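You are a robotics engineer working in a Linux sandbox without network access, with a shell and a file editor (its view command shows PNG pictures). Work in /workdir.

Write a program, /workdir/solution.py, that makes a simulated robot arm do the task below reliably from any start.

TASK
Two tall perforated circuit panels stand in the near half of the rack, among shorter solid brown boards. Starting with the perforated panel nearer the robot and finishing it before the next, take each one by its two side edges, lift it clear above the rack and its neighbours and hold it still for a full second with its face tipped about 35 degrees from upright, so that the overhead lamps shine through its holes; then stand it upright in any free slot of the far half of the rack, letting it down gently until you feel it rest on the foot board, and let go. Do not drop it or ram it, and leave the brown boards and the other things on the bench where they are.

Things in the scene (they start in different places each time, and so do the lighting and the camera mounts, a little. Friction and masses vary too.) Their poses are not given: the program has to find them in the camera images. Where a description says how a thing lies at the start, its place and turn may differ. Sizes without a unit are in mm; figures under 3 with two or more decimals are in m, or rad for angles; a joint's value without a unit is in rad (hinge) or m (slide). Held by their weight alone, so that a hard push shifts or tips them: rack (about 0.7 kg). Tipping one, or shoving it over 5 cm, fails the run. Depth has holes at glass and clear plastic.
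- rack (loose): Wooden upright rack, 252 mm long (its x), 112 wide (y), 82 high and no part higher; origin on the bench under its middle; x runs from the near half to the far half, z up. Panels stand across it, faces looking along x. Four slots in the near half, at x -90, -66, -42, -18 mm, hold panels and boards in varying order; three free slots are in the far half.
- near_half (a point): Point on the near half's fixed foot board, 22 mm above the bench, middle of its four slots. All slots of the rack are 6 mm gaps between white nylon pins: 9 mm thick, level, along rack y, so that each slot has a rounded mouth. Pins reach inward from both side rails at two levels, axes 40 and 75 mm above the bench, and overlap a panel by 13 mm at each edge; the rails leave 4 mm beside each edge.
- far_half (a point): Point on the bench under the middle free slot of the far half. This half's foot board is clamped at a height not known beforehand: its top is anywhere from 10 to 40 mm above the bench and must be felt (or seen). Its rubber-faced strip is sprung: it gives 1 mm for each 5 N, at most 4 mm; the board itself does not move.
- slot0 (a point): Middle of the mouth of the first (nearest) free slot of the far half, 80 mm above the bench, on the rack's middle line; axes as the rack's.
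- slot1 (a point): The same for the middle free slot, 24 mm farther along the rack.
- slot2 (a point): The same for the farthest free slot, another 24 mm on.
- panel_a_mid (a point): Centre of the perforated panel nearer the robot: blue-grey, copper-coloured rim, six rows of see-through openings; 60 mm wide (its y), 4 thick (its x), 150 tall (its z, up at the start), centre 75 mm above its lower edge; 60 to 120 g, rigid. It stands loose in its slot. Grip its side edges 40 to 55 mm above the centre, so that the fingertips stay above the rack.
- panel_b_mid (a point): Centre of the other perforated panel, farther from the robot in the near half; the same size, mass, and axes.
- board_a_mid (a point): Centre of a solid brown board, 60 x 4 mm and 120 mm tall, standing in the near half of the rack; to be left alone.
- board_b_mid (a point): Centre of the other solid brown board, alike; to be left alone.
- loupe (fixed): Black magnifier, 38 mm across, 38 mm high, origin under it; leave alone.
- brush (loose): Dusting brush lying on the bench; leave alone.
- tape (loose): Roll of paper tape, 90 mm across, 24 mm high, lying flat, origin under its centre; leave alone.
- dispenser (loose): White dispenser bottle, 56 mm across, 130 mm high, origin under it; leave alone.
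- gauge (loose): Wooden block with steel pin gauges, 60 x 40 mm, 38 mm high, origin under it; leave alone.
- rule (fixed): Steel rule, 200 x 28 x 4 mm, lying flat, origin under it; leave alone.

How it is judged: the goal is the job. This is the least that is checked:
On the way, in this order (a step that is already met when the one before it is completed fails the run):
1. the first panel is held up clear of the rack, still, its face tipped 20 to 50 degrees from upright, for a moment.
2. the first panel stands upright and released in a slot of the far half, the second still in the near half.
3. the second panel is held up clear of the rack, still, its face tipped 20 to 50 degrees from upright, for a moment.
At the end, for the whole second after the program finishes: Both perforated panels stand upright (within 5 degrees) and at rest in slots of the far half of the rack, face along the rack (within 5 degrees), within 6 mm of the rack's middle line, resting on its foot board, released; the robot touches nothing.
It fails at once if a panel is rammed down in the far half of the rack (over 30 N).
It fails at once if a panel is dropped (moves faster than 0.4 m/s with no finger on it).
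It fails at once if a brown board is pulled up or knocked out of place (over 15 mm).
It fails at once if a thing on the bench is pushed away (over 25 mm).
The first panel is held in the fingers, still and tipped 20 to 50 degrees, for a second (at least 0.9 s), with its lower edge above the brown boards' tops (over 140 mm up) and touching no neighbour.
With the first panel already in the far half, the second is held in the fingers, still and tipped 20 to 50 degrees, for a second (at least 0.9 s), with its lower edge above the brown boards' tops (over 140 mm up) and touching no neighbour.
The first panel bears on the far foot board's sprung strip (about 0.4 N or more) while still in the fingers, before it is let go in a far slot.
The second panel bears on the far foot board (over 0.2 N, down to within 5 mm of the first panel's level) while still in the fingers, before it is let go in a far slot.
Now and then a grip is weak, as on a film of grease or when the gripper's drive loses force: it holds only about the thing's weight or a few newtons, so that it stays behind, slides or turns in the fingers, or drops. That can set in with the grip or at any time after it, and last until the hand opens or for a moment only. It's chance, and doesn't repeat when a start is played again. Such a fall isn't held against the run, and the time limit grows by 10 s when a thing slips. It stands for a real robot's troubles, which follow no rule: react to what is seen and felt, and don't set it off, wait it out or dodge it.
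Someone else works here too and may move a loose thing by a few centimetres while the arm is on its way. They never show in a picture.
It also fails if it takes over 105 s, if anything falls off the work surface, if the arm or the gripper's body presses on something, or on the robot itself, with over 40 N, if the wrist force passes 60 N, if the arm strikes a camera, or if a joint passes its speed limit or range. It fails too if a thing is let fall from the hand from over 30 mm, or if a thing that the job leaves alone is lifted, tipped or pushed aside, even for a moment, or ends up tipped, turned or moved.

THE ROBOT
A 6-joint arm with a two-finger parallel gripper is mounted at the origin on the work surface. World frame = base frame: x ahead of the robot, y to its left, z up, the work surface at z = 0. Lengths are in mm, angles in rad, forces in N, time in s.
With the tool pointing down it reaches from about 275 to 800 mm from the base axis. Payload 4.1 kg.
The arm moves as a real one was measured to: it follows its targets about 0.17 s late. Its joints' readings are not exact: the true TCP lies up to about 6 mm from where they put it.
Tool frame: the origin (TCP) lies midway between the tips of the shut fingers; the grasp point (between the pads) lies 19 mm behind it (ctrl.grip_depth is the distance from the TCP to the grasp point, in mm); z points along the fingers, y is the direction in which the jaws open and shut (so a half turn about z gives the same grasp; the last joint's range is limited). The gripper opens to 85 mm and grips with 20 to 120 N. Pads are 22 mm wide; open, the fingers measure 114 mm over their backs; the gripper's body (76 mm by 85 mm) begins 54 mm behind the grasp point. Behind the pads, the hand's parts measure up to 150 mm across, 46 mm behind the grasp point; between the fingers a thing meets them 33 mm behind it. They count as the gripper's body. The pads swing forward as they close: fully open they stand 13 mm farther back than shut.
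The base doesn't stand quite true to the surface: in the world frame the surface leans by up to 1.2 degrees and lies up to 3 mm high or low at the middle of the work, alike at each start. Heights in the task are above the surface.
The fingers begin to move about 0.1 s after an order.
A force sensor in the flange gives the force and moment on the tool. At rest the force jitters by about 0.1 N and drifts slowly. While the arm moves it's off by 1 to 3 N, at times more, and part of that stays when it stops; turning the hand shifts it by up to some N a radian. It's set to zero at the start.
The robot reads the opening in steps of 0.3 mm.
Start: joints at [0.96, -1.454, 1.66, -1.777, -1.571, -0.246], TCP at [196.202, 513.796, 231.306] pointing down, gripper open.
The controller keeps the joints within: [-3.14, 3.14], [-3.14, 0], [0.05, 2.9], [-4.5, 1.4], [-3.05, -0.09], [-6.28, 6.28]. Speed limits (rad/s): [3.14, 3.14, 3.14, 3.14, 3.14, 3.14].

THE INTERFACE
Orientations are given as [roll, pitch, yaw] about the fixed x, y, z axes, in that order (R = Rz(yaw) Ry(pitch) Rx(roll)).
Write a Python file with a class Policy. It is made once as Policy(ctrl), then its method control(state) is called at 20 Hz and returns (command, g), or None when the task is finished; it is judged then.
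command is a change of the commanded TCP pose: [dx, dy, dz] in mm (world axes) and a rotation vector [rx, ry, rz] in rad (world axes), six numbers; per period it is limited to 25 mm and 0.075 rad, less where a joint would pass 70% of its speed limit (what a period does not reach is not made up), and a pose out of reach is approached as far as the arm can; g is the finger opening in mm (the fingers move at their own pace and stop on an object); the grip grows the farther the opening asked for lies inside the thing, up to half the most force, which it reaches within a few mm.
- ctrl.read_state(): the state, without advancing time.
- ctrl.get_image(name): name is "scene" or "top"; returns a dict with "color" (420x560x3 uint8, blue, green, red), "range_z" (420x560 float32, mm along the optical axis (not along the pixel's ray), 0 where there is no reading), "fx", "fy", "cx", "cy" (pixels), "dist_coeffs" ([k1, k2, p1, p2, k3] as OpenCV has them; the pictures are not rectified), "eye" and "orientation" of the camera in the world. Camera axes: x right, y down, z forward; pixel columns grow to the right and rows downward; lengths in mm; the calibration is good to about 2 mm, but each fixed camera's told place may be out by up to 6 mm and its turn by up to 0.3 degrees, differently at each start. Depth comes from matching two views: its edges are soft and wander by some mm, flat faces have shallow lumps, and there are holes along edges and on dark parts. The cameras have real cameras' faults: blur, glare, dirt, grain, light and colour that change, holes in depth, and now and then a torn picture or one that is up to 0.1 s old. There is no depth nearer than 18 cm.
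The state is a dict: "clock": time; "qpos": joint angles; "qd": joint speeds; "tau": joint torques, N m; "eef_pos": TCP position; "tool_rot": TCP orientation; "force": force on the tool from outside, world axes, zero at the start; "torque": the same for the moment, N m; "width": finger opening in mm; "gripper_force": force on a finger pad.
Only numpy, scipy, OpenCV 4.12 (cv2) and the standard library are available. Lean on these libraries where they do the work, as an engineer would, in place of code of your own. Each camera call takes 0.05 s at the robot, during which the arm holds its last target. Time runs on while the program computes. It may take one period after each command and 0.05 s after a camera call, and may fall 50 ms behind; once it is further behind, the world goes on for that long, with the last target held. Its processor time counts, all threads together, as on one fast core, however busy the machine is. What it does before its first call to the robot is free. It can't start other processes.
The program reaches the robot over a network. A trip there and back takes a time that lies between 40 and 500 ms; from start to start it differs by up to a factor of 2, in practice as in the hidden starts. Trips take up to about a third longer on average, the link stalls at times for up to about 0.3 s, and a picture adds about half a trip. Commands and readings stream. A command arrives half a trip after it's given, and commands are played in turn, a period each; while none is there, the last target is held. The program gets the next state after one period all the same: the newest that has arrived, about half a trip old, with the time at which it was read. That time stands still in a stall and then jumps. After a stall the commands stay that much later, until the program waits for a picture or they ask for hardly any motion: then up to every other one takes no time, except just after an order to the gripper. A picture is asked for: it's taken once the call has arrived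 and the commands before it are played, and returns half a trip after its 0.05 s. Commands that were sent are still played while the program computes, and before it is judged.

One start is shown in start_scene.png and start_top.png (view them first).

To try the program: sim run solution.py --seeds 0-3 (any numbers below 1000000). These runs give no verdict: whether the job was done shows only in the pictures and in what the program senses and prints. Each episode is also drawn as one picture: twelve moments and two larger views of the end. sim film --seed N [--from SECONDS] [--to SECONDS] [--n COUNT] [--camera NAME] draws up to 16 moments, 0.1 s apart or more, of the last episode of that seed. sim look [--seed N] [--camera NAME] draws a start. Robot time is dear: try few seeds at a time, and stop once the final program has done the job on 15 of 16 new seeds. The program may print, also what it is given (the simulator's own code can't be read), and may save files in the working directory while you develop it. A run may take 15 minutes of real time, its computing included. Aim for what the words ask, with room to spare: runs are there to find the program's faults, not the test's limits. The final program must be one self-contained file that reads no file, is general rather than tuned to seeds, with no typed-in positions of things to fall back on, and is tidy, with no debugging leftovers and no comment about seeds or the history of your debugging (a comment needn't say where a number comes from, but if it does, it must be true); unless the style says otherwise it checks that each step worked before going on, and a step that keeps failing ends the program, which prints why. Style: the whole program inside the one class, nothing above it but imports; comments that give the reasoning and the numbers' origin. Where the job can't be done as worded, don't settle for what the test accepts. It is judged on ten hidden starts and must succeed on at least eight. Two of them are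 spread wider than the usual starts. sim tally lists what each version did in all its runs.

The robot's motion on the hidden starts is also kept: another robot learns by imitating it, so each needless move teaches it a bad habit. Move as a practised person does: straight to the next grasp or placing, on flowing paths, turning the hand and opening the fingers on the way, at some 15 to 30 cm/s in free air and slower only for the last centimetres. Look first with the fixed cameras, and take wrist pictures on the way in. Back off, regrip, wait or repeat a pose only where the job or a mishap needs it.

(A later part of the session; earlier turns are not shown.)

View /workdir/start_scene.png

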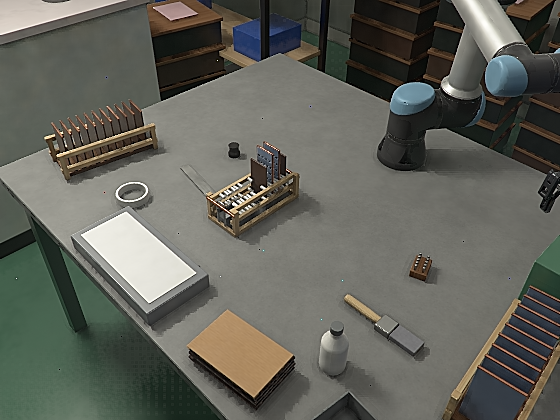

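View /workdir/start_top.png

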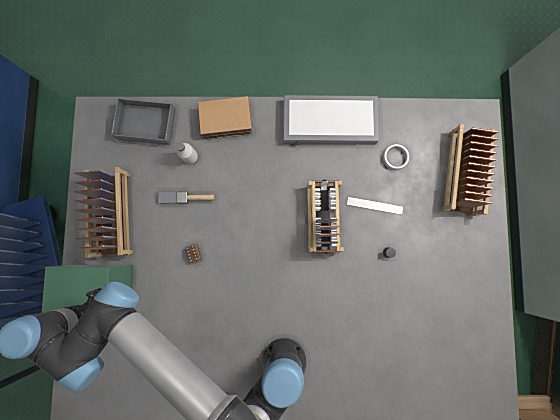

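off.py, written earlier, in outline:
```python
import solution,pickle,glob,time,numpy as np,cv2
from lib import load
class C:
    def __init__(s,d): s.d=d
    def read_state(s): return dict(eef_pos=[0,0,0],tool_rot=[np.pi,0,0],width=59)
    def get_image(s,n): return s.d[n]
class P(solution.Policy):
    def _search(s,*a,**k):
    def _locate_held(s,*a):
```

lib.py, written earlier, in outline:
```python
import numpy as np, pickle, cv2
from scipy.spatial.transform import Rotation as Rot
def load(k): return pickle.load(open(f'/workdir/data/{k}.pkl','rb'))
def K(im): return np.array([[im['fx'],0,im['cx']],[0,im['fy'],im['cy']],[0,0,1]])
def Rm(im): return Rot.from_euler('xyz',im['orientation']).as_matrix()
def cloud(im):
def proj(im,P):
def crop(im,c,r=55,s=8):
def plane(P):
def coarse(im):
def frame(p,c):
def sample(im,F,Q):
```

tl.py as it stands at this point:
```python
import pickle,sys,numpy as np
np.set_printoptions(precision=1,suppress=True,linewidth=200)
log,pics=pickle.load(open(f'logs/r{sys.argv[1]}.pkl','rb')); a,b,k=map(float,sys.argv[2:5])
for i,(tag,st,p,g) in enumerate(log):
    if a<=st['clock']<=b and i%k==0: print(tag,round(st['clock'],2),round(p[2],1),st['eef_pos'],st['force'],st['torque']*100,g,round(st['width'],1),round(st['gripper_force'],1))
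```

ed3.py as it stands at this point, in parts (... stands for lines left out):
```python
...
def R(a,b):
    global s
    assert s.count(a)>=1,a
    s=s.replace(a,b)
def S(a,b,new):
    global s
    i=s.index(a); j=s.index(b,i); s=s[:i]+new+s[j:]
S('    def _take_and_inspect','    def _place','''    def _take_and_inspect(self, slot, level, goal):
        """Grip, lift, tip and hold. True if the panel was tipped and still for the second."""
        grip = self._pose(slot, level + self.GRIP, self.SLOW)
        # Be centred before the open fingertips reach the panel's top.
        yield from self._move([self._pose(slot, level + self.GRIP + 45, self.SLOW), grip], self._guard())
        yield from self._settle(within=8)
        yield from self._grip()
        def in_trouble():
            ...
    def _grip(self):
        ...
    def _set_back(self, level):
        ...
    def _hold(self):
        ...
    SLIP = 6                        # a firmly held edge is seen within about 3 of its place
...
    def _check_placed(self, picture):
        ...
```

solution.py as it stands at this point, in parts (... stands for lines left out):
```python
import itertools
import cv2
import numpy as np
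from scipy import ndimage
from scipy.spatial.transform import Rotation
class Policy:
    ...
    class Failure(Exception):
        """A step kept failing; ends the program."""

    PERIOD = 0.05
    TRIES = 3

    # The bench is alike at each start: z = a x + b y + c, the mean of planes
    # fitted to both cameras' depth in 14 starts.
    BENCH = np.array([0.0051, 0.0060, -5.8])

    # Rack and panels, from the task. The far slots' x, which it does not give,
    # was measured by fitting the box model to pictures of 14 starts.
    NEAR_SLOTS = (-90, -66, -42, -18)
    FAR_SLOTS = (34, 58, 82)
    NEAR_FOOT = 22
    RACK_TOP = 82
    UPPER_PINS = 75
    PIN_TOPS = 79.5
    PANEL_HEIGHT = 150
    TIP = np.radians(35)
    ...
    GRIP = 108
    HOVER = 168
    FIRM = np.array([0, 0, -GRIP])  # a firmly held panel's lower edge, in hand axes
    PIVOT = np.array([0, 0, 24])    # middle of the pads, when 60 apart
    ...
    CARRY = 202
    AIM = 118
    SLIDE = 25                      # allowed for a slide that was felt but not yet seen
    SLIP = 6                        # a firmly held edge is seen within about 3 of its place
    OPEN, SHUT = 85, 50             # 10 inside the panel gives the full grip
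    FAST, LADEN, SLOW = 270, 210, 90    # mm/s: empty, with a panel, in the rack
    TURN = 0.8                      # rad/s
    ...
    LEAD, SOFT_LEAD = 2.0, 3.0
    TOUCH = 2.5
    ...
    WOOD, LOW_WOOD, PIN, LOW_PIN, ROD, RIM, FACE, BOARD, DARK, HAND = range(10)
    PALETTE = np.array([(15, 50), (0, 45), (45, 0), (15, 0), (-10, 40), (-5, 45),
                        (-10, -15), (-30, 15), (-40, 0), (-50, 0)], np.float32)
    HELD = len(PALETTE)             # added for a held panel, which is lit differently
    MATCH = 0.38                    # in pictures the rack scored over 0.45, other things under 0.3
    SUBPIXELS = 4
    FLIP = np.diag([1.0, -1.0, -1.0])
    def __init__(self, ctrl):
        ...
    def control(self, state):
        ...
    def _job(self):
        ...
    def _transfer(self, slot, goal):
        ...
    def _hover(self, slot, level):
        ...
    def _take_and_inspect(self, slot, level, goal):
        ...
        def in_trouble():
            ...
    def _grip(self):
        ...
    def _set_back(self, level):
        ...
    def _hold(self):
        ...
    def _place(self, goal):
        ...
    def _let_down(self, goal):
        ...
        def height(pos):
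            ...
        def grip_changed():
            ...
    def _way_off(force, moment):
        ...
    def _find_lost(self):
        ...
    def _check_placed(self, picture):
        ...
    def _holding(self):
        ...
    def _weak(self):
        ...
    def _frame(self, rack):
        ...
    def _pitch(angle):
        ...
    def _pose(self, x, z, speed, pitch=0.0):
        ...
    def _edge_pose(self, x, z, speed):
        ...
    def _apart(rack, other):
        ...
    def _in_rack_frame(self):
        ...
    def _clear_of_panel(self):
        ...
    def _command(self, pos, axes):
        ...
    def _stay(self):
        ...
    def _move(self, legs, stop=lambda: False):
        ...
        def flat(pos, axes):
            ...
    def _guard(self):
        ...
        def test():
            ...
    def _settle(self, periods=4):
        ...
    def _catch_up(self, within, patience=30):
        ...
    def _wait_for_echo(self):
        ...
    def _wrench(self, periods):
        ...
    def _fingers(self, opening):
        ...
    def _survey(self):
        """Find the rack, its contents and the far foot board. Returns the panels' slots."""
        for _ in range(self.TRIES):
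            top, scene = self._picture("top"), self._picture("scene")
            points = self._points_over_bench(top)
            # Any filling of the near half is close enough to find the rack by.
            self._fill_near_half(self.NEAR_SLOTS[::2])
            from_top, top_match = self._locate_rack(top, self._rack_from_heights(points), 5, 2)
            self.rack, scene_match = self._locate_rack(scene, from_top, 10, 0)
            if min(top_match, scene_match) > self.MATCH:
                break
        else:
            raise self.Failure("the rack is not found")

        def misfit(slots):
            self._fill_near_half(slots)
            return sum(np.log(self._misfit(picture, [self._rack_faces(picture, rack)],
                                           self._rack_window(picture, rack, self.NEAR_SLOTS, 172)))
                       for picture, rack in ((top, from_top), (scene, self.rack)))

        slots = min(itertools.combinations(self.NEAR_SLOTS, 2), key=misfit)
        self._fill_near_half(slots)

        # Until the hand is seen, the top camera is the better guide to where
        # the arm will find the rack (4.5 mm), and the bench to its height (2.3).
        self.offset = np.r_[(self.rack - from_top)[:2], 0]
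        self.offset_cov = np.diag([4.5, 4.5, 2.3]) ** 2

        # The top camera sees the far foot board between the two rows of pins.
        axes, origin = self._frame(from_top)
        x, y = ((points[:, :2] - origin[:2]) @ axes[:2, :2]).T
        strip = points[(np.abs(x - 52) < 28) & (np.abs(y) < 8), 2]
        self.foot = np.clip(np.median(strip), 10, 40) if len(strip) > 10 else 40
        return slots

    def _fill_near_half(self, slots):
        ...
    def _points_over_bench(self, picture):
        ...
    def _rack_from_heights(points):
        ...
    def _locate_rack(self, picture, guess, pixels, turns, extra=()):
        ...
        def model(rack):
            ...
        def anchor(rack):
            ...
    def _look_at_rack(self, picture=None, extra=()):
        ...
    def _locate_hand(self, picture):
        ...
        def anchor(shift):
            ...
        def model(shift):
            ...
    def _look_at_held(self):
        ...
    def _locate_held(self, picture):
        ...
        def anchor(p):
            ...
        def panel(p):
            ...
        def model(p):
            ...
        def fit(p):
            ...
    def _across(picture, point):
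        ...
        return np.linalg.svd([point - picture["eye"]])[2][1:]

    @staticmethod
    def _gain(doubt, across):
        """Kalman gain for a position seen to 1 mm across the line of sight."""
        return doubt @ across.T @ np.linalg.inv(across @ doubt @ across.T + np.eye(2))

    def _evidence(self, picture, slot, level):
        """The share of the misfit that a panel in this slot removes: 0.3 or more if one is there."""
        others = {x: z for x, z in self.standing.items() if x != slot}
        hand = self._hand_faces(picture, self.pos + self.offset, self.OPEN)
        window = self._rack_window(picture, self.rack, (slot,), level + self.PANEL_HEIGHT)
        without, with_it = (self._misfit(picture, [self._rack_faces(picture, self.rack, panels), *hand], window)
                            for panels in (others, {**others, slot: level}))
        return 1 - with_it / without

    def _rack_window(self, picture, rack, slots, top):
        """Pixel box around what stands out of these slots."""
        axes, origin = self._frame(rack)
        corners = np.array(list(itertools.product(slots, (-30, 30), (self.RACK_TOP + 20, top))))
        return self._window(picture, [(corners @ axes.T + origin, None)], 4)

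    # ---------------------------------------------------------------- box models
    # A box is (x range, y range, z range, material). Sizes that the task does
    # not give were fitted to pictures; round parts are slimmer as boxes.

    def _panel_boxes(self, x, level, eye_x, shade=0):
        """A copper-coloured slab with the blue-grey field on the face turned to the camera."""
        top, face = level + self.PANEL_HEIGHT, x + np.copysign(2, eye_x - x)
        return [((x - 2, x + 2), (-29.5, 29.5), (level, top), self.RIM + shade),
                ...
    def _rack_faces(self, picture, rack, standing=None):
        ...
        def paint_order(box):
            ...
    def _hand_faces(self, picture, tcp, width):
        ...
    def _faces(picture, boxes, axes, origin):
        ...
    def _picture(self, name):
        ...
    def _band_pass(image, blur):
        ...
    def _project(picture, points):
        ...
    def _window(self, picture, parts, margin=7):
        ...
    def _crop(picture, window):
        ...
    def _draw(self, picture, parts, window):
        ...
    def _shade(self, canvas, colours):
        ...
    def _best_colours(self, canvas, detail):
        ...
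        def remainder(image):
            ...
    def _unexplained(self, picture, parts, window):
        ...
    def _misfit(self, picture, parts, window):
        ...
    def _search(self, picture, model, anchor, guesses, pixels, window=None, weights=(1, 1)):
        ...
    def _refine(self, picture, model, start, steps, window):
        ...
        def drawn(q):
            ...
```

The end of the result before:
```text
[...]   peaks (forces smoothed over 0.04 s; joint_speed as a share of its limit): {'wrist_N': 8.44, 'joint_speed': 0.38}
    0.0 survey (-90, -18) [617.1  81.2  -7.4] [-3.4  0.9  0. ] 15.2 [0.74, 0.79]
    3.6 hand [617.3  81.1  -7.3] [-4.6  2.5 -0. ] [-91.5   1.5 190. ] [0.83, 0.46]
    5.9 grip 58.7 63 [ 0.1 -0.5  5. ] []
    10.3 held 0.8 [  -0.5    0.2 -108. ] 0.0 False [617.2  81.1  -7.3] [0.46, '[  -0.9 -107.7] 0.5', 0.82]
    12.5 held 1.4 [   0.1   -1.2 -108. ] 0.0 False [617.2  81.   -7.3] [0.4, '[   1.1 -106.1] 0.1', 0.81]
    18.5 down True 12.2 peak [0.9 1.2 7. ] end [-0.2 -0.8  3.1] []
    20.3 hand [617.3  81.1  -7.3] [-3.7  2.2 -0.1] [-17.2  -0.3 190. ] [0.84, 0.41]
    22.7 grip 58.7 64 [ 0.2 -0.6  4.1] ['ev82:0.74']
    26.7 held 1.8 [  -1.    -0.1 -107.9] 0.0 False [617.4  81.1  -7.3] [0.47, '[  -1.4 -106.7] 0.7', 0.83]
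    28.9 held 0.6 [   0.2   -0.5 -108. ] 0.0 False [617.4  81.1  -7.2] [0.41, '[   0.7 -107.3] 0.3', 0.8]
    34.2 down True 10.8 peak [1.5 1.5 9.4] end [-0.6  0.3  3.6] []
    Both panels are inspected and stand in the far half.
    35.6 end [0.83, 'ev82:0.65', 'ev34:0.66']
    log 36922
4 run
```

```bash
cd /workdir; cat > a8.py <<'E'
from off import *
from lib import crop
V=[]
log,pics=pickle.load(open('logs/r35193.pkl','rb'))
for i in (5,8,-1): r=pics[i]['vars']['rack']; V.append(crop(pics[i]['im'],[r[0],r[1],110],70,4)[:,:560])
log,pics=pickle.load(open('logs/r36400.pkl','rb'))
for i in (0,1,2): V.append(crop(pics[i]['im'],[534,-36,90],70,4)[:,:560])
cv2.imwrite('pics/v.png',np.vstack([np.hstack(V[:3]),np.hstack(V[3:])]))
p=mk({'top':pics[0]['im'],'scene':pics[1]['im']}); p._survey(); print(p.rack)
for i in range(3): p._look_at_rack(); print(p.rack)
E
python3 a8.py; python3 tl.py 35193 50 57 5
```

View /workdir/pics/v.png

```text
[530.09 -36.33  -0.09]
[534.08 -35.9   -0.09]
[534.01 -35.93  -0.09]
[533.98 -35.94  -0.09]
down 50.17 186.8 [511.5  97.4 218.7] [ 1.6 -0.2 -1.1] [-4.1  2.5 -6.7] 50 58.7 64.2
down 50.41 182.8 [511.9  97.8 204.7] [ 2.6  1.6 -0.9] [-2.9  3.3 -8.9] 50 58.7 64.2
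down 50.63 182.8 [512.   98.1 189.5] [ 2.4  1.1 -1.2] [-4.6  4.4 -8.6] 50 58.7 64.2
down 50.9 182.0 [512.1  98.2 183.1] [ 2.3  0.3 -0.3] [ 0.6  3.  -8.7] 50 58.7 64.2
down 51.15 180.9 [512.1  98.2 182.7] [ 2.1  0.7 -0.2] [ 0.2  4.3 -8.8] 50 58.7 64.2
down 51.4 180.5 [512.1  98.2 181.9] [ 1.8 -0.1 -0.4] [-4.3 20.1 -8.3] 50 58.7 64.2
down 51.65 179.4 [512.   98.2 180.9] [ 1.9  1.1 -0.5] [ -5.7  32.8 -12.9] 50 58.7 64.3
down 51.9 174.0 [512.   98.2 180.3] [ 1.8  0.7 -0.5] [ -3.7  36.7 -12. ] 50 58.7 64.3
down 52.17 153.5 [512.   98.2 179.2] [1.4 0.8 0.2] [ -0.8  37.3 -10.1] 50 58.7 64.3
down 52.41 142.6 [512.1  98.2 174.2] [ 1.3  0.6 -0.7] [ -6.3  44.8 -10.1] 50 58.7 64.3
down 52.64 141.7 [512.2  98.3 158.1] [ 1.6  0.3 -0.3] [ -4.3  49.2 -13. ] 50 58.7 64.3
down 52.91 141.6 [512.2  98.4 143.9] [ 1.3  1.  -0.9] [ -6.2  29.8 -10.1] 50 58.7 64.3
down 53.17 139.4 [512.2  98.4 141.7] [ 0.8  0.8 -0.6] [-4.2 32.2 -9.1] 50 58.7 64.3
down 53.35 138.6 [512.2  98.4 141.5] [ 1.1  0.8 -0.6] [-4.  36.  -9.5] 50 58.7 64.3
down 53.62 137.4 [512.2  98.4 139.7] [ 1.2  0.3 -1.2] [-5.7 34.8 -9.6] 50 58.7 64.3
down 53.9 136.1 [512.2  98.4 138.6] [ 1.5  1.  -0.7] [ -6.   33.6 -10.9] 50 58.7 64.3
down 54.17 134.9 [512.2  98.4 137.3] [ 0.8  1.1 -0.6] [-5.4 34.2 -8.9] 50 58.7 64.3
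down 54.41 136.4 [512.4  98.5 136.3] [0.2 0.2 3.7] [ -2.1  66.5 -10.4] 50 58.7 64.4
down 54.65 136.4 [512.5  98.5 135.4] [-0.7  1.2  8.4] [ -0.8 101.1 -11.6] 50 58.7 64.7
down 54.86 136.4 [512.4  98.5 136. ] [-0.1  1.5  4.1] [ -4.   75.  -10.8] 50 58.7 64.8
after 55.17 136.4 [512.3  98.4 136.4] [0.4 1.4 2.3] [ -5.4  53.7 -11. ] 85 58.7 64.6
after 55.38 136.4 [512.3  98.4 136.5] [0.3 1.4 2.2] [-4.3 56.4 -9.4] 85 58.7 64.6
open 55.6 137.2 [512.4  98.4 136.4] [ 2.   1.4 -0.4] [-4.9  3.2 -7.9] 85 77.1 0.0
open 55.91 162.0 [512.4  98.4 136.4] [ 1.8  1.3 -0.2] [-3.9  3.5 -8.1] 85 84.9 0.0
open 56.11 186.9 [512.3  98.4 137. ] [ 1.7  1.  -0.3] [-4.7  2.5 -5.7] 85 84.9 0.0
open 56.42 187.7 [512.5  98.4 161.8] [ 1.5  1.  -1.1] [-7.2  2.1 -6.2] 85 84.9 0.0
```

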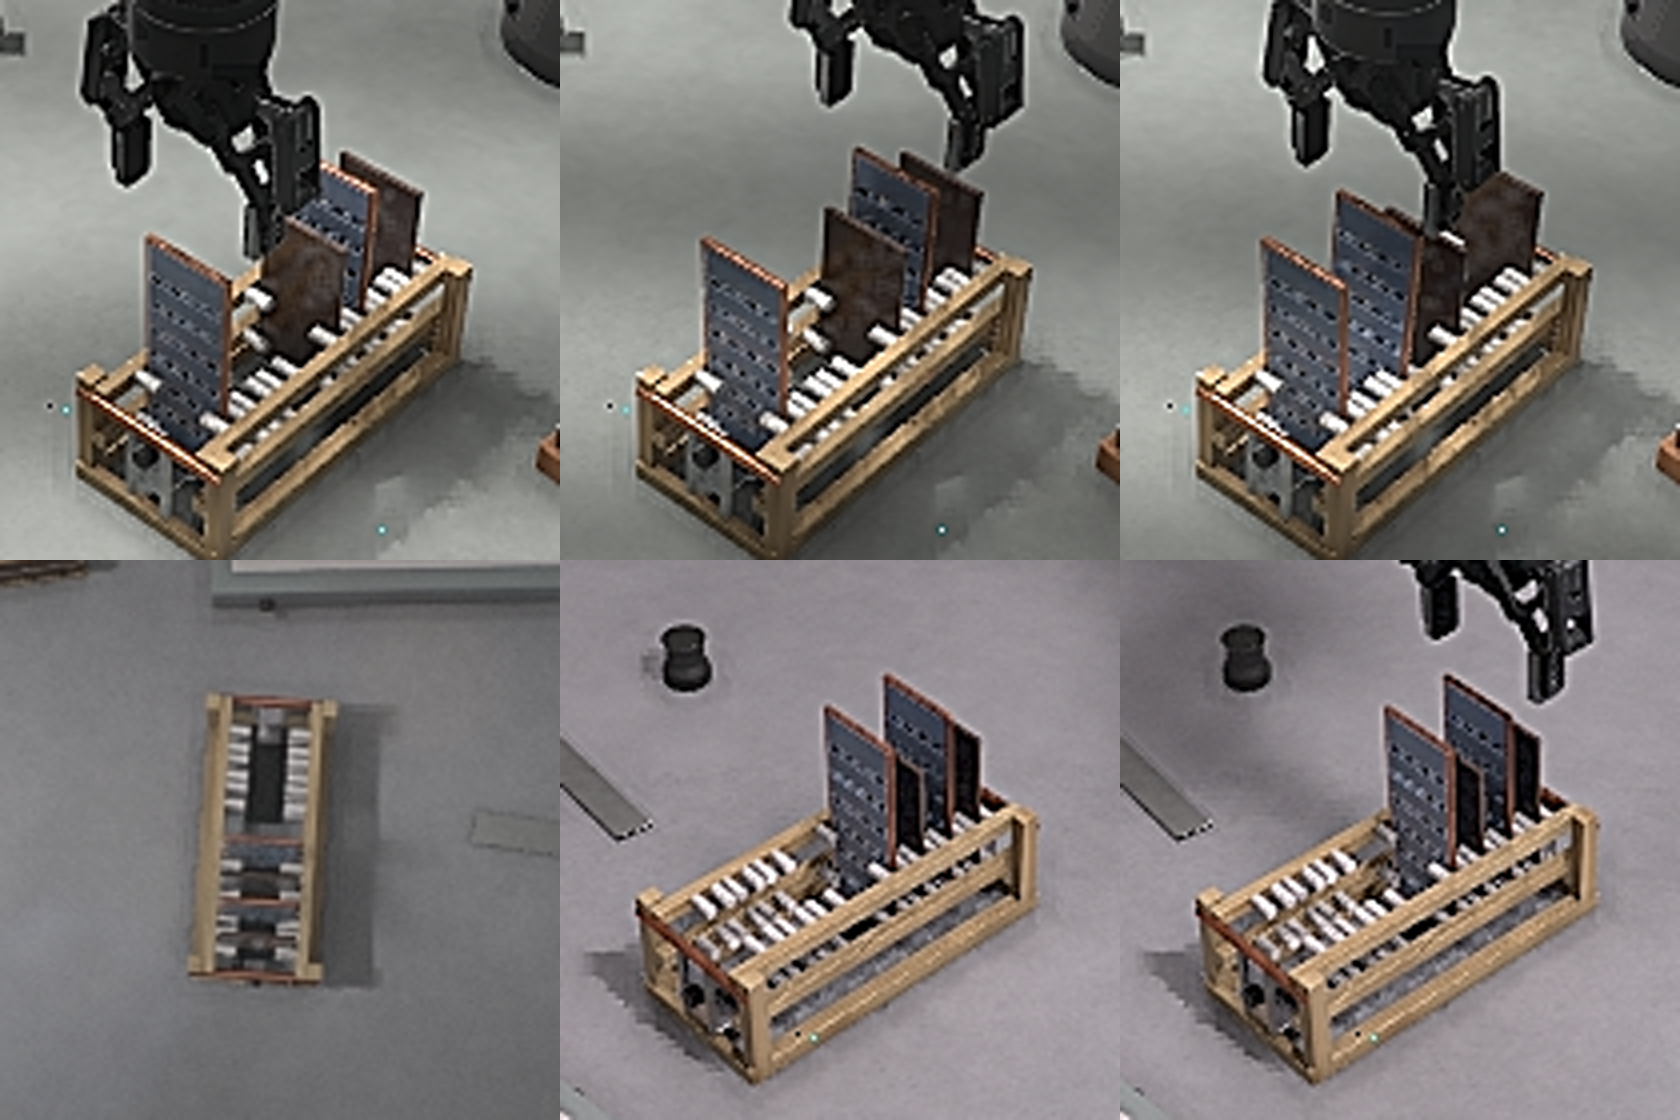

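```bash
cd /workdir; cat > ed9.py <<'E'
exec(open('ed3.py').read().split("S('    def _take")[0])
R('''            # Any filling of the near half is close enough to find the rack by.
            self._fill_near_half(self.NEAR_SLOTS[::2])
''','')
R('''        self._fill_near_half(slots)

        # Until''','''        self._fill_near_half(slots)
        # The rack was found as if empty; its contents sharpen the fit.
        from_top, _ = self._locate_rack(top, from_top, 2, 0)
        self.rack, _ = self._locate_rack(scene, self.rack, 2, 0)

        # Until''')
S('    def _evidence','    def _rack_window','''    def _evidence(self, picture, slot, level):
        """The share of the misfit that a panel in this slot removes; about zero if none is there."""
        others = {x: z for x, z in self.standing.items() if x != slot}
        hand = self._hand_faces(picture, self.pos + self.offset, self.OPEN)
        window = self._rack_window(picture, self.rack, (slot,), level + self.PANEL_HEIGHT)

        def misfit(panels):
            return self._misfit(picture, [self._rack_faces(picture, self.rack, panels), *hand], window)

        # Leaning within the slot's play moves a panel's upper part by some mm.
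        without, share = misfit(others), -np.inf
        for dx, dz in itertools.product((0, -4, 4), (0, -3, 3)):
            share = max(share, 1 - misfit({**others, slot + dx: level + dz}) / without)
            if share > 0.4:     # plain enough
                break
        return share

''')
open('solution.py','w').write(s)
E
python3 ed9.py
cat > a9.py <<'E'
from off import *
for f in sorted(glob.glob('logs/r*'))+[f'c{k}' for k in (0,10,12,13)]:
    if f[0]=='c':
        d=load(f); p=mk({n:d[n][0] for n in('top','scene')}); print(f,p._survey(),p.ms); continue
    log,pics=pickle.load(open(f,'rb'))
    p=mk({'top':pics[0]['im'],'scene':pics[1]['im']}); t=time.time(); sl=p._survey(); ts=time.time()-t; m=list(p.ms)
    ok=sorted(p.boards)==sorted(pics[-1]['vars']['boards'])
    p.ctrl.d['scene']=pics[2]['im']; r=p.rack.copy(); p._look_at_rack(); e=p._apart(p.rack,r)
    q=pics[-1]; p.__dict__.update(q['vars']); p.ctrl.d['scene']=q['im']; pic=p._picture('scene')
    ev=[p._evidence(pic,x,p.foot if x>0 else 22) for x in p.NEAR_SLOTS+p.FAR_SLOTS if x not in p.boards]
    print(f,sl,ok,m,round(ts,2),round(e,1),np.array(ev))
E
OMP_NUM_THREADS=1 python3 a9.py
```

```text
logs/r33516.pkl (-90, -18) True [0.78, 0.72, 0.82, 0.81] 0.46 0.2 [-0.59 -0.36  0.6  -0.83  0.61]
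logs/r33830.pkl (-90, -42) True [0.83, 0.74, 0.91, 0.82] 0.28 0.1 [-0.09 -0.24  0.46 -0.2   0.47]
logs/r33934.pkl (-90, -42) True [0.8, 0.75, 0.88, 0.84] 0.25 0.4 [-1.05 -1.03  0.75 -1.94  0.69]
logs/r34289.pkl (-90, -18) True [0.8, 0.79, 0.86, 0.9] 0.56 0.3 [-0.56 -2.27  0.72 -0.59  0.54]
logs/r34522.pkl (-90, -42) True [0.76, 0.68, 0.85, 0.76] 0.28 0.1 [-0.74 -1.53  0.72 -2.79  0.77]
logs/r34829.pkl (-66, -18) True [0.81, 0.78, 0.9, 0.86] 0.29 0.1 [-0.9  -0.3   0.59 -1.43  0.56]
logs/r34865.pkl (-66, -42) True [0.7, 0.79, 0.77, 0.86] 0.48 0.1 [-0.67 -0.78  0.47 -0.57  0.7 ]
logs/r34971.pkl (-66, -18) True [0.85, 0.79, 0.9, 0.89] 0.38 0.1 [-1.78 -1.41  0.55 -1.48  0.69]
logs/r35003.pkl (-90, -42) True [0.78, 0.75, 0.86, 0.83] 0.26 0.2 [-0.6  -0.71  0.75 -1.18  0.68]
logs/r35193.pkl (-66, -42) True [0.87, 0.72, 0.92, 0.8] 0.37 0.1 [-0.07 -0.36  0.08 -0.04  0.46]
logs/r35792.pkl (-90, -42) True [0.86, 0.72, 0.91, 0.8] 0.35 0.2 [-0.74 -1.19  0.63 -1.52  0.72]
logs/r36100.pkl (-90, -18) True [0.78, 0.69, 0.85, 0.81] 0.45 0.1 [-0.15 -0.47 -0.26 -0.44  0.41]
logs/r36274.pkl (-66, -42) True [0.84, 0.83, 0.89, 0.91] 0.5 0.1 [-1.95 -0.91  0.63 -0.98  0.6 ]
logs/r36400.pkl (-66, -18) True [0.84, 0.77, 0.91, 0.88] 0.47 0.0 [-1.21 -0.68  0.69 -1.36  0.68]
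logs/r36922.pkl (-90, -18) True [0.77, 0.75, 0.86, 0.83] 0.51 0.1 [-1.11 -0.52  0.67 -1.56  0.67]
logs/r37018.pkl (-66, -42) True [0.76, 0.71, 0.81, 0.83] 0.64 0.3 [-0.46 -0.21  0.38 -0.3   0.51]
logs/r37027.pkl (-66, -18) True [0.84, 0.51, 0.89, 0.64] 0.45 0.1 [-0.03 -1.16  0.54 -0.33  0.61]
logs/r37065.pkl (-66, -18) True [0.82, 0.65, 0.88, 0.77] 0.47 0.1 [ 0.04 -0.36  0.56 -0.96  0.51]
logs/r37507.pkl (-90, -18) True [0.83, 0.77, 0.91, 0.85] 0.46 0.1 [-2.15 -0.92  0.65 -1.82  0.63]
logs/r37545.pkl (-66, -18) True [0.8, 0.69, 0.85, 0.81] 0.32 0.4 [-0.81 -0.22  0.57 -0.85  0.68]
c0 (-90, -42) [0.83, 0.74, 0.91, 0.82]
c10 (-90, -18) [0.82, 0.77, 0.9, 0.85]
c12 (-90, -42) [0.68, 0.68, 0.75, 0.76]
c13 (-90, -42) [0.86, 0.82, 0.9, 0.9]
```

```bash
cd /workdir; cat > a10.py <<'E'
from off import *
log,pics=pickle.load(open('logs/r35193.pkl','rb'))
p=mk({'top':pics[0]['im'],'scene':pics[1]['im']});q=pics[-1]; p.__dict__.update(q['vars']); p.ctrl.d['scene']=q['im']; pic=p._look_at_rack()
print(p.standing,p.foot)
hand=p._hand_faces(pic,p.pos+p.offset,85); w=p._rack_window(pic,p.rack,(34,),183); 
for o in ({82:36.4},{82:33.4}):
  m0=p._misfit(pic,[p._rack_faces(pic,p.rack,o),*hand],w)
  print(np.array([[1-p._misfit(pic,[p._rack_faces(pic,p.rack,{**o,34+dx:33.4+dz}),*hand],w)/m0 for dx in range(-8,9,2)] for dz in(-3,0,3)]))
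w=w+[-25,-15,25,25]
a=cv2.resize(q['im']['color'][w[1]:w[3],w[0]:w[2]],None,fx=4,fy=4,interpolation=cv2.INTER_CUBIC); b=a.copy()
b[cv2.Canny(p._draw(pic,[p._rack_faces(pic,p.rack),*hand],w)*7,5,5)>0]=(0,255,0)
cv2.imwrite('pics/v.png',cv2.resize(np.hstack([a,b]),None,fx=2,fy=2))
E
python3 a10.py
```

View /workdir/pics/v.png

```text
{82: np.float64(36.36609690886936), 34: np.float64(33.36609690886936)} 33.36609690886936
[[ 0.08  0.09  0.06  0.04  0.03  0.02  0.02  0.   -0.02]
 [ 0.06  0.1   0.08  0.05  0.03  0.02  0.03  0.03  0.01]
 [ 0.03  0.07  0.07  0.06  0.04  0.03  0.03  0.03  0.02]]
[[ 0.1   0.1   0.07  0.04  0.01  0.    0.   -0.02 -0.04]
 [ 0.07  0.12  0.1   0.06  0.02  0.01  0.01  0.01 -0.02]
 [ 0.04  0.08  0.09  0.07  0.05  0.02  0.02  0.01 -0.  ]]
```

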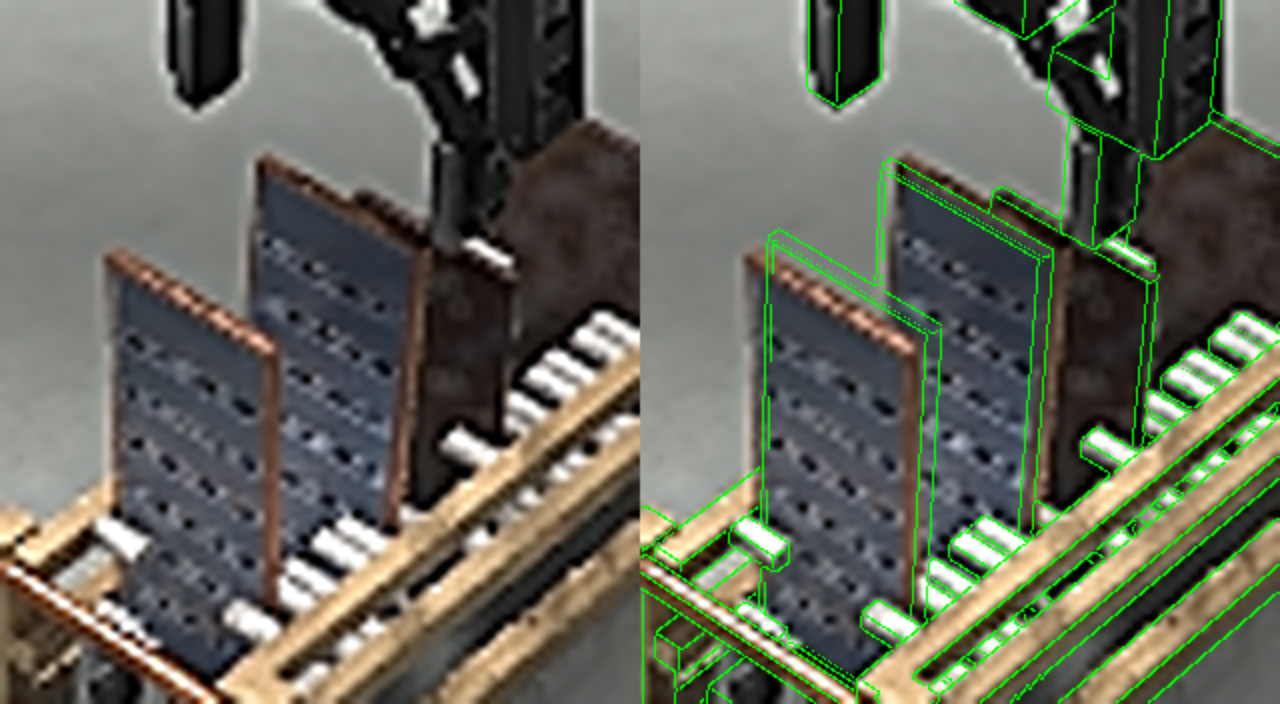

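```bash
cd /workdir; cat > ed10.py <<'E'
exec(open('ed3.py').read().split("S('    def _take")[0])
S('    def _evidence','    def _rack_window','''    def _evidence(self, picture, slot, level):
        """The share of the misfit that a panel in this slot removes; about zero if none is there."""
        hand = self._hand_faces(picture, self.pos + self.offset, self.OPEN)

        def misfit(panels, x, z):
            window = self._rack_window(picture, self.rack, (x,), z + self.PANEL_HEIGHT)
            return self._misfit(picture, [self._rack_faces(picture, self.rack, panels), *hand], window)

        def add(panels, x, z):
            """Leaning within the slot's play (3.3 degrees) moves a panel's upper part by up to 7."""
            return min(({**panels, x + lean: z} for lean in (-7, -3.5, 0, 3.5, 7)),
                       key=lambda trial: misfit(trial, x, z))

        others = {}
        for x, z in self.standing.items():
            if x != slot:
                others = add(others, x, z) if x in self.FAR_SLOTS else {**others, x: z}
        return 1 - misfit(add(others, slot, level), slot, level) / misfit(others, slot, level)

''')
open('solution.py','w').write(s)
E
python3 ed10.py; OMP_NUM_THREADS=1 python3 a9.py | cut -d' ' -f1,9-
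```

```text
logs/r33516.pkl 0.49 0.2 [-0.51 -0.32  0.6  -0.78  0.61]
logs/r33830.pkl 0.4 0.1 [-0.08 -0.24  0.66 -0.72  0.63]
logs/r33934.pkl 0.38 0.4 [-0.98 -0.52  0.75 -1.95  0.69]
logs/r34289.pkl 0.5 0.3 [-0.45 -2.29  0.72 -0.59  0.54]
logs/r34522.pkl 0.38 0.1 [-0.55 -1.48  0.72 -2.6   0.77]
logs/r34829.pkl 0.45 0.1 [-0.89 -0.31  0.59 -1.47  0.56]
logs/r34865.pkl 0.47 0.1 [-0.71 -0.83  0.47 -0.58  0.7 ]
logs/r34971.pkl 0.55 0.1 [-1.63 -1.39  0.55 -1.44  0.68]
logs/r35003.pkl 0.38 0.2 [-0.46 -0.71  0.75 -1.2   0.68]
logs/r35193.pkl 0.36 0.1 [-0.08 -0.34  0.39 -0.39  0.59]
logs/r35792.pkl 0.51 0.2 [-0.56 -1.17  0.63 -1.54  0.72]
logs/r36100.pkl 0.37 0.1 [-0.14 -0.45 -0.26 -0.53  0.54]
logs/r36274.pkl 0.44 0.1 [-1.94 -0.73  0.63 -1.01  0.6 ]
logs/r36400.pkl 0.44 0.0 [-1.18 -0.7   0.69 -1.41  0.68]
logs/r36922.pkl 0.47 0.1 [-0.99 -0.48  0.67 -1.57  0.67]
logs/r37018.pkl 0.55 0.3 [-0.48 -0.23  0.49 -1.19  0.56]
logs/r37027.pkl 0.44 0.1 [-0.04 -1.24  0.68 -0.91  0.61]
logs/r37065.pkl 0.44 0.1 [ 0.03 -0.35  0.57 -0.83  0.69]
logs/r37507.pkl 0.27 0.1 [-1.88 -0.85  0.65 -1.75  0.63]
logs/r37545.pkl 0.23 0.4 [-0.84 -0.25  0.73 -1.43  0.74]
c0
c10
c12
c13
```

```bash
cd /workdir; python3 - <<'E'
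from lib import *
c=np.mean([plane(cloud(load(f'c{k}')[n][0])) for k in range(14) for n in('top','scene')],0); print(c)
s=open('solution.py').read()
s=s.replace('[0.0051, 0.0060, -5.8]',f'[{c[0]:.4f}, {c[1]:.4f}, {c[2]:.1f}]')
s=s.replace('''        # Until the hand is seen, the top camera is the better guide to where
        # the arm will find the rack (4.5 mm), and the bench to its height (2.3).''','''        # Until the hand is seen, the top camera is the better guide to where the arm
        # will find the rack, and the bench to its height. The spreads are estimates
        # from the stated errors of camera and arm.''')
open('solution.py','w').write(s)
E
grep -n "BENCH =" solution.py; awk 'length>115' solution.py; md5sum solution.py; sim run solution.py --seeds 100-107 | grep -v printed
```

```text
[ 5.26160006e-03  6.34958459e-03 -6.06680652e+00]
30:    BENCH = np.array([0.0053, 0.0063, -6.1])
b9e57f36acab4205d0455cfcb6883444  solution.py
seed 100: ran (38.21 s, 0.72 s of it while the program computed)
  peaks (forces smoothed over 0.04 s; joint_speed as a share of its limit): {'wrist_N': 6.13, 'joint_speed': 0.37}
    Both panels are inspected and stand in the far half.
seed 101: ran (38.2 s, 0.52 s of it while the program computed)
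  peaks (forces smoothed over 0.04 s; joint_speed as a share of its limit): {'wrist_N': 6.55, 'joint_speed': 0.33}
    Both panels are inspected and stand in the far half.
seed 102: ran (37.3 s, 0.75 s of it while the program computed)
  peaks (forces smoothed over 0.04 s; joint_speed as a share of its limit): {'wrist_N': 6.66, 'joint_speed': 0.37}
    Both panels are inspected and stand in the far half.
seed 103: ran (38.09 s, 0.71 s of it while the program computed)
  peaks (forces smoothed over 0.04 s; joint_speed as a share of its limit): {'wrist_N': 6.45, 'joint_speed': 0.34}
    The grip was weak; gripping again.
    Both panels are inspected and stand in the far half.
seed 104: ran (39.37 s, 0.47 s of it while the program computed)
  peaks (forces smoothed over 0.04 s; joint_speed as a share of its limit): {'wrist_N': 7.4, 'joint_speed': 0.36}
    Both panels are inspected and stand in the far half.
seed 105: ran (60.52 s, 1.18 s of it while the program computed)
  peaks (forces smoothed over 0.04 s; joint_speed as a share of its limit): {'wrist_N': 10.49, 'joint_speed': 0.37}
    The panel slipped before it was inspected; taking it again.
    Both panels are inspected and stand in the far half.
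seed 106: ran (36.14 s, 0.48 s of it while the program computed)
  peaks (forces smoothed over 0.04 s; joint_speed as a share of its limit): {'wrist_N': 6.01, 'joint_speed': 0.35}
    Both panels are inspected and stand in the far half.
seed 107: ran (35.48 s, 0.79 s of it while the program computed)
  peaks (forces smoothed over 0.04 s; joint_speed as a share of its limit): {'wrist_N': 6.42, 'joint_speed': 0.32}
    Both panels are inspected and stand in the far half.
seed 100 drawn, picture: /workdir/pics/film_46_100.png
seed 101 drawn, picture: /workdir/pics/film_46_101.png
seed 102 drawn, picture: /workdir/pics/film_46_102.png
seed 103 drawn, picture: /workdir/pics/film_46_103.png
seed 104 drawn, picture: /workdir/pics/film_46_104.png
seed 105 drawn, picture: /workdir/pics/film_46_105.png
seed 106 drawn, picture: /workdir/pics/film_46_106.png
seed 107 drawn, picture: /workdir/pics/film_46_107.png
8 run
```

```bash
cd /workdir; sim run solution.py --seeds 108-115 | grep -v -e printed -e drawn; python3 - <<'E'
import cv2,glob,numpy as np
V=[]
for s in range(100,116):
    a=cv2.imread(sorted(glob.glob(f'pics/film_*_{s}.png'))[-1])[675:,600:]
    b=cv2.resize(a[130:330,170:410],None,fx=2,fy=2,interpolation=cv2.INTER_CUBIC); cv2.putText(b,str(s),(5,20),0,.7,(0,255,255),2); V.append(b)
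cv2.imwrite('pics/v.png',np.vstack([np.hstack(V[i:i+4]) for i in range(0,16,4)]))
E
```

View /workdir/pics/v.png

```text
seed 108: ran (37.18 s, 0.66 s of it while the program computed)
  peaks (forces smoothed over 0.04 s; joint_speed as a share of its limit): {'wrist_N': 7.72, 'joint_speed': 0.37}
    Both panels are inspected and stand in the far half.
seed 109: ran (35.96 s, 0.63 s of it while the program computed)
  peaks (forces smoothed over 0.04 s; joint_speed as a share of its limit): {'wrist_N': 6.86, 'joint_speed': 0.37}
    Both panels are inspected and stand in the far half.
seed 110: ran (37.64 s, 0.84 s of it while the program computed)
  peaks (forces smoothed over 0.04 s; joint_speed as a share of its limit): {'wrist_N': 6.21, 'joint_speed': 0.37}
    Both panels are inspected and stand in the far half.
seed 111: ran (42.54 s, 0.43 s of it while the program computed)
  peaks (forces smoothed over 0.04 s; joint_speed as a share of its limit): {'wrist_N': 7.51, 'joint_speed': 0.31}
    The grip was weak; gripping again.
    Both panels are inspected and stand in the far half.
seed 112: ran (40.13 s, 0.65 s of it while the program computed)
  peaks (forces smoothed over 0.04 s; joint_speed as a share of its limit): {'wrist_N': 8.38, 'joint_speed': 0.36}
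    Both panels are inspected and stand in the far half.
seed 113: ran (37.25 s, 0.62 s of it while the program computed)
  peaks (forces smoothed over 0.04 s; joint_speed as a share of its limit): {'wrist_N': 6.31, 'joint_speed': 0.34}
    Both panels are inspected and stand in the far half.
seed 114: ran (38.23 s, 0.5 s of it while the program computed)
  peaks (forces smoothed over 0.04 s; joint_speed as a share of its limit): {'wrist_N': 7.37, 'joint_speed': 0.34}
    Both panels are inspected and stand in the far half.
seed 115: ran (34.17 s, 0.47 s of it while the program computed)
  peaks (forces smoothed over 0.04 s; joint_speed as a share of its limit): {'wrist_N': 7.51, 'joint_speed': 0.34}
    Both panels are inspected and stand in the far half.
8 run
```

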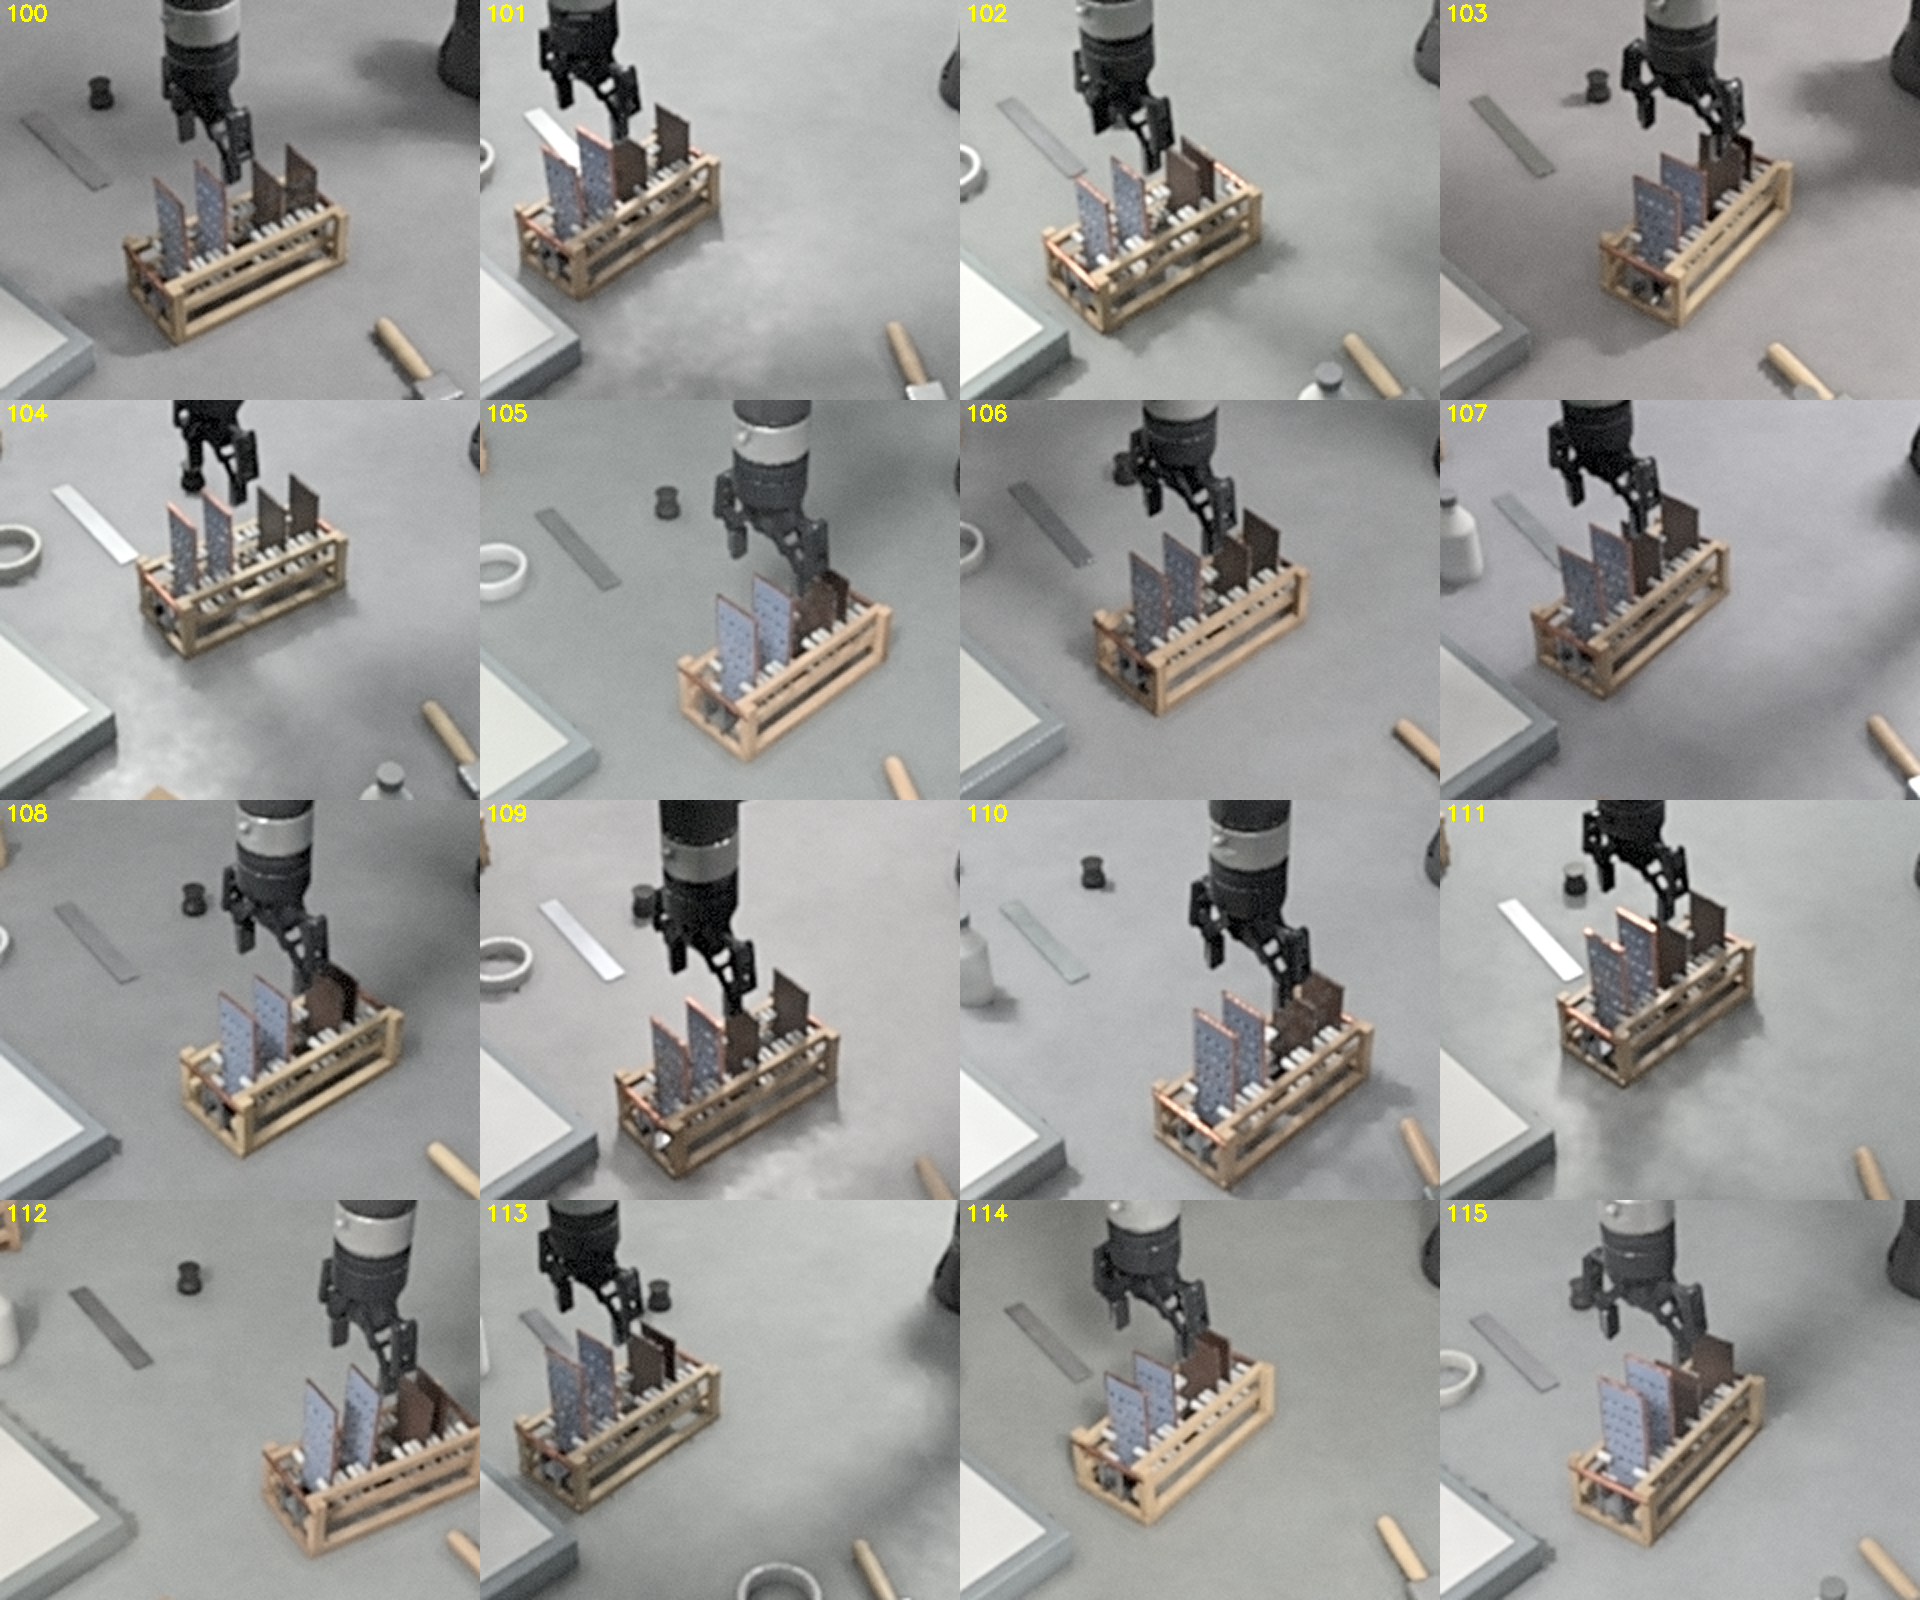

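View /workdir/pics/film_46_105.png

```bash
cd /workdir; sim tally | tail -30; md5sum solution.py; grep -n -i -e seed -e "open(" -e debug solution.py; mkdir -p dev && mv a*.py ed*.py inj*.py cap.py probe.py dev.py wrap.py off.py lib.py rm.py tl.py show.py *.pkl data logs dev/; rm -rf __pycache__; ls
```

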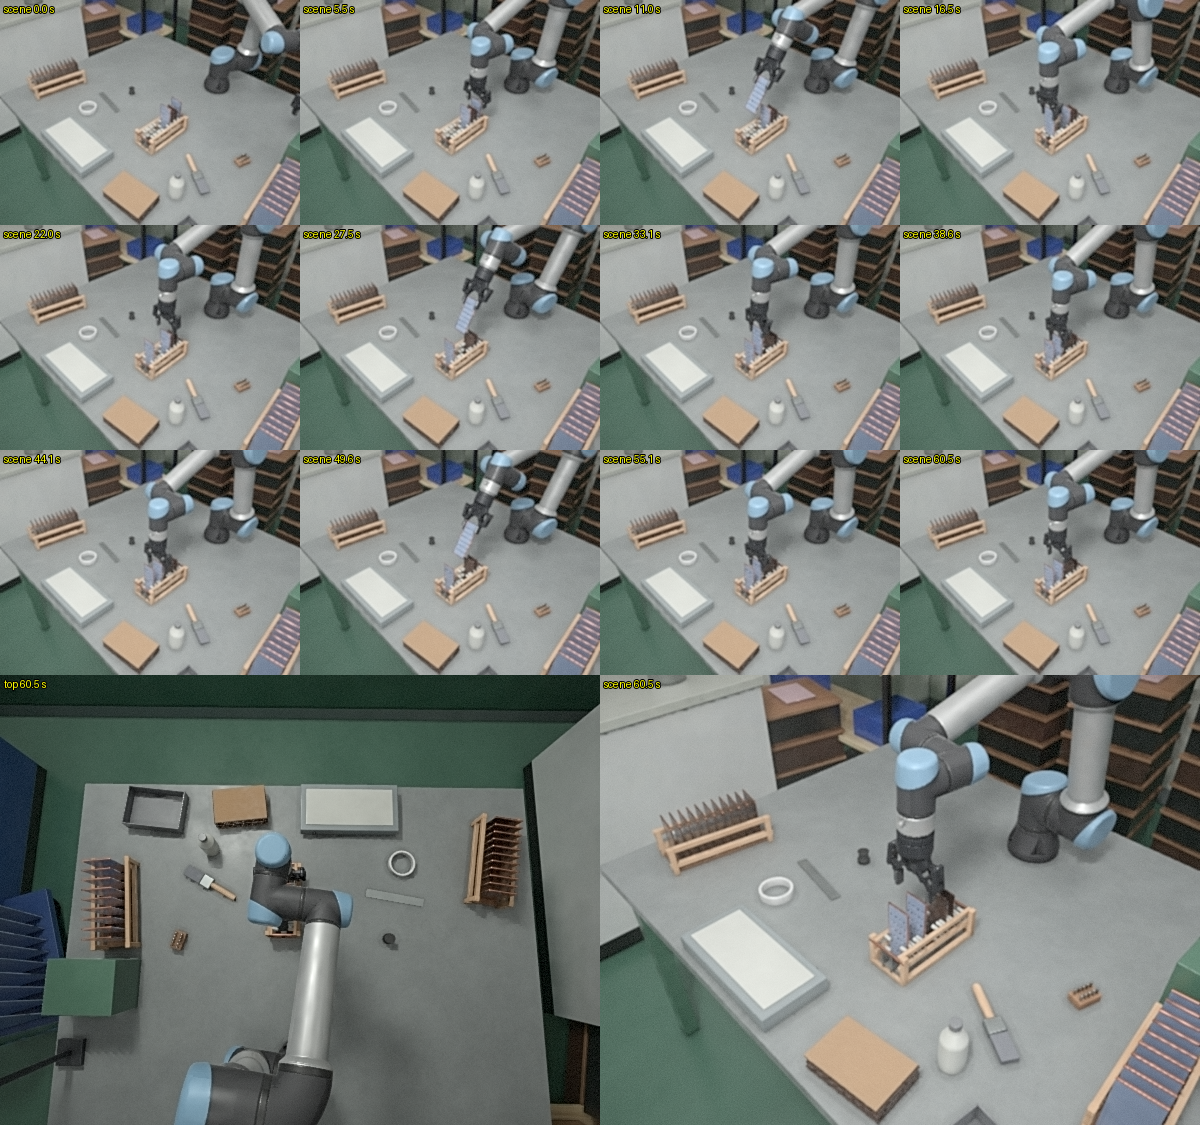

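```text
version 1, cap.py: 2 runs, on seeds 0-1; peak wrist force 0 N, highest fall 0 mm, largest shift of a thing to be left alone 0 mm
version 2, cap.py: 12 runs, on seeds 2-13; peak wrist force 0 N, highest fall 0 mm, largest shift of a thing to be left alone 0 mm
version 3, probe.py: 3 runs, on seeds 0-2; peak wrist force 15 N, highest fall 2 mm, largest shift of a thing to be left alone 2 mm
version 4, dev.py: 4 runs, on seeds 1-4; peak wrist force 6 N, highest fall 0 mm, largest shift of a thing to be left alone 0 mm
version 5, dev.py: 8 runs, on seeds 5-12; peak wrist force 8 N, highest fall 0 mm, largest shift of a thing to be left alone 0 mm
version 6, inj20.py: 1 runs, on seeds 20; peak wrist force 11 N, highest fall 0 mm, largest shift of a thing to be left alone 0 mm
version 7, inj21.py: 1 runs, on seeds 21; peak wrist force 8 N, highest fall 0 mm, largest shift of a thing to be left alone 2 mm
version 8, inj22.py: 1 runs, on seeds 22; peak wrist force 5 N, highest fall 0 mm, largest shift of a thing to be left alone 0 mm
version 9, inj22.py: 1 runs, on seeds 22; peak wrist force 8 N, highest fall 0 mm, largest shift of a thing to be left alone 0 mm
version 10, inj23.py: 1 runs, on seeds 23; peak wrist force 7 N, highest fall 77 mm, largest shift of a thing to be left alone 5 mm
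version 11, dev.py: 4 runs, on seeds 30-33; peak wrist force 9 N, highest fall 0 mm, largest shift of a thing to be left alone 0 mm
version 12, solution.py as it stands: 16 runs, on seeds 100-115; peak wrist force 10 N, highest fall 0 mm, largest shift of a thing to be left alone 2 mm
b9e57f36acab4205d0455cfcb6883444  solution.py
dev
pics
solution.py
start_scene.png
start_top.png
```

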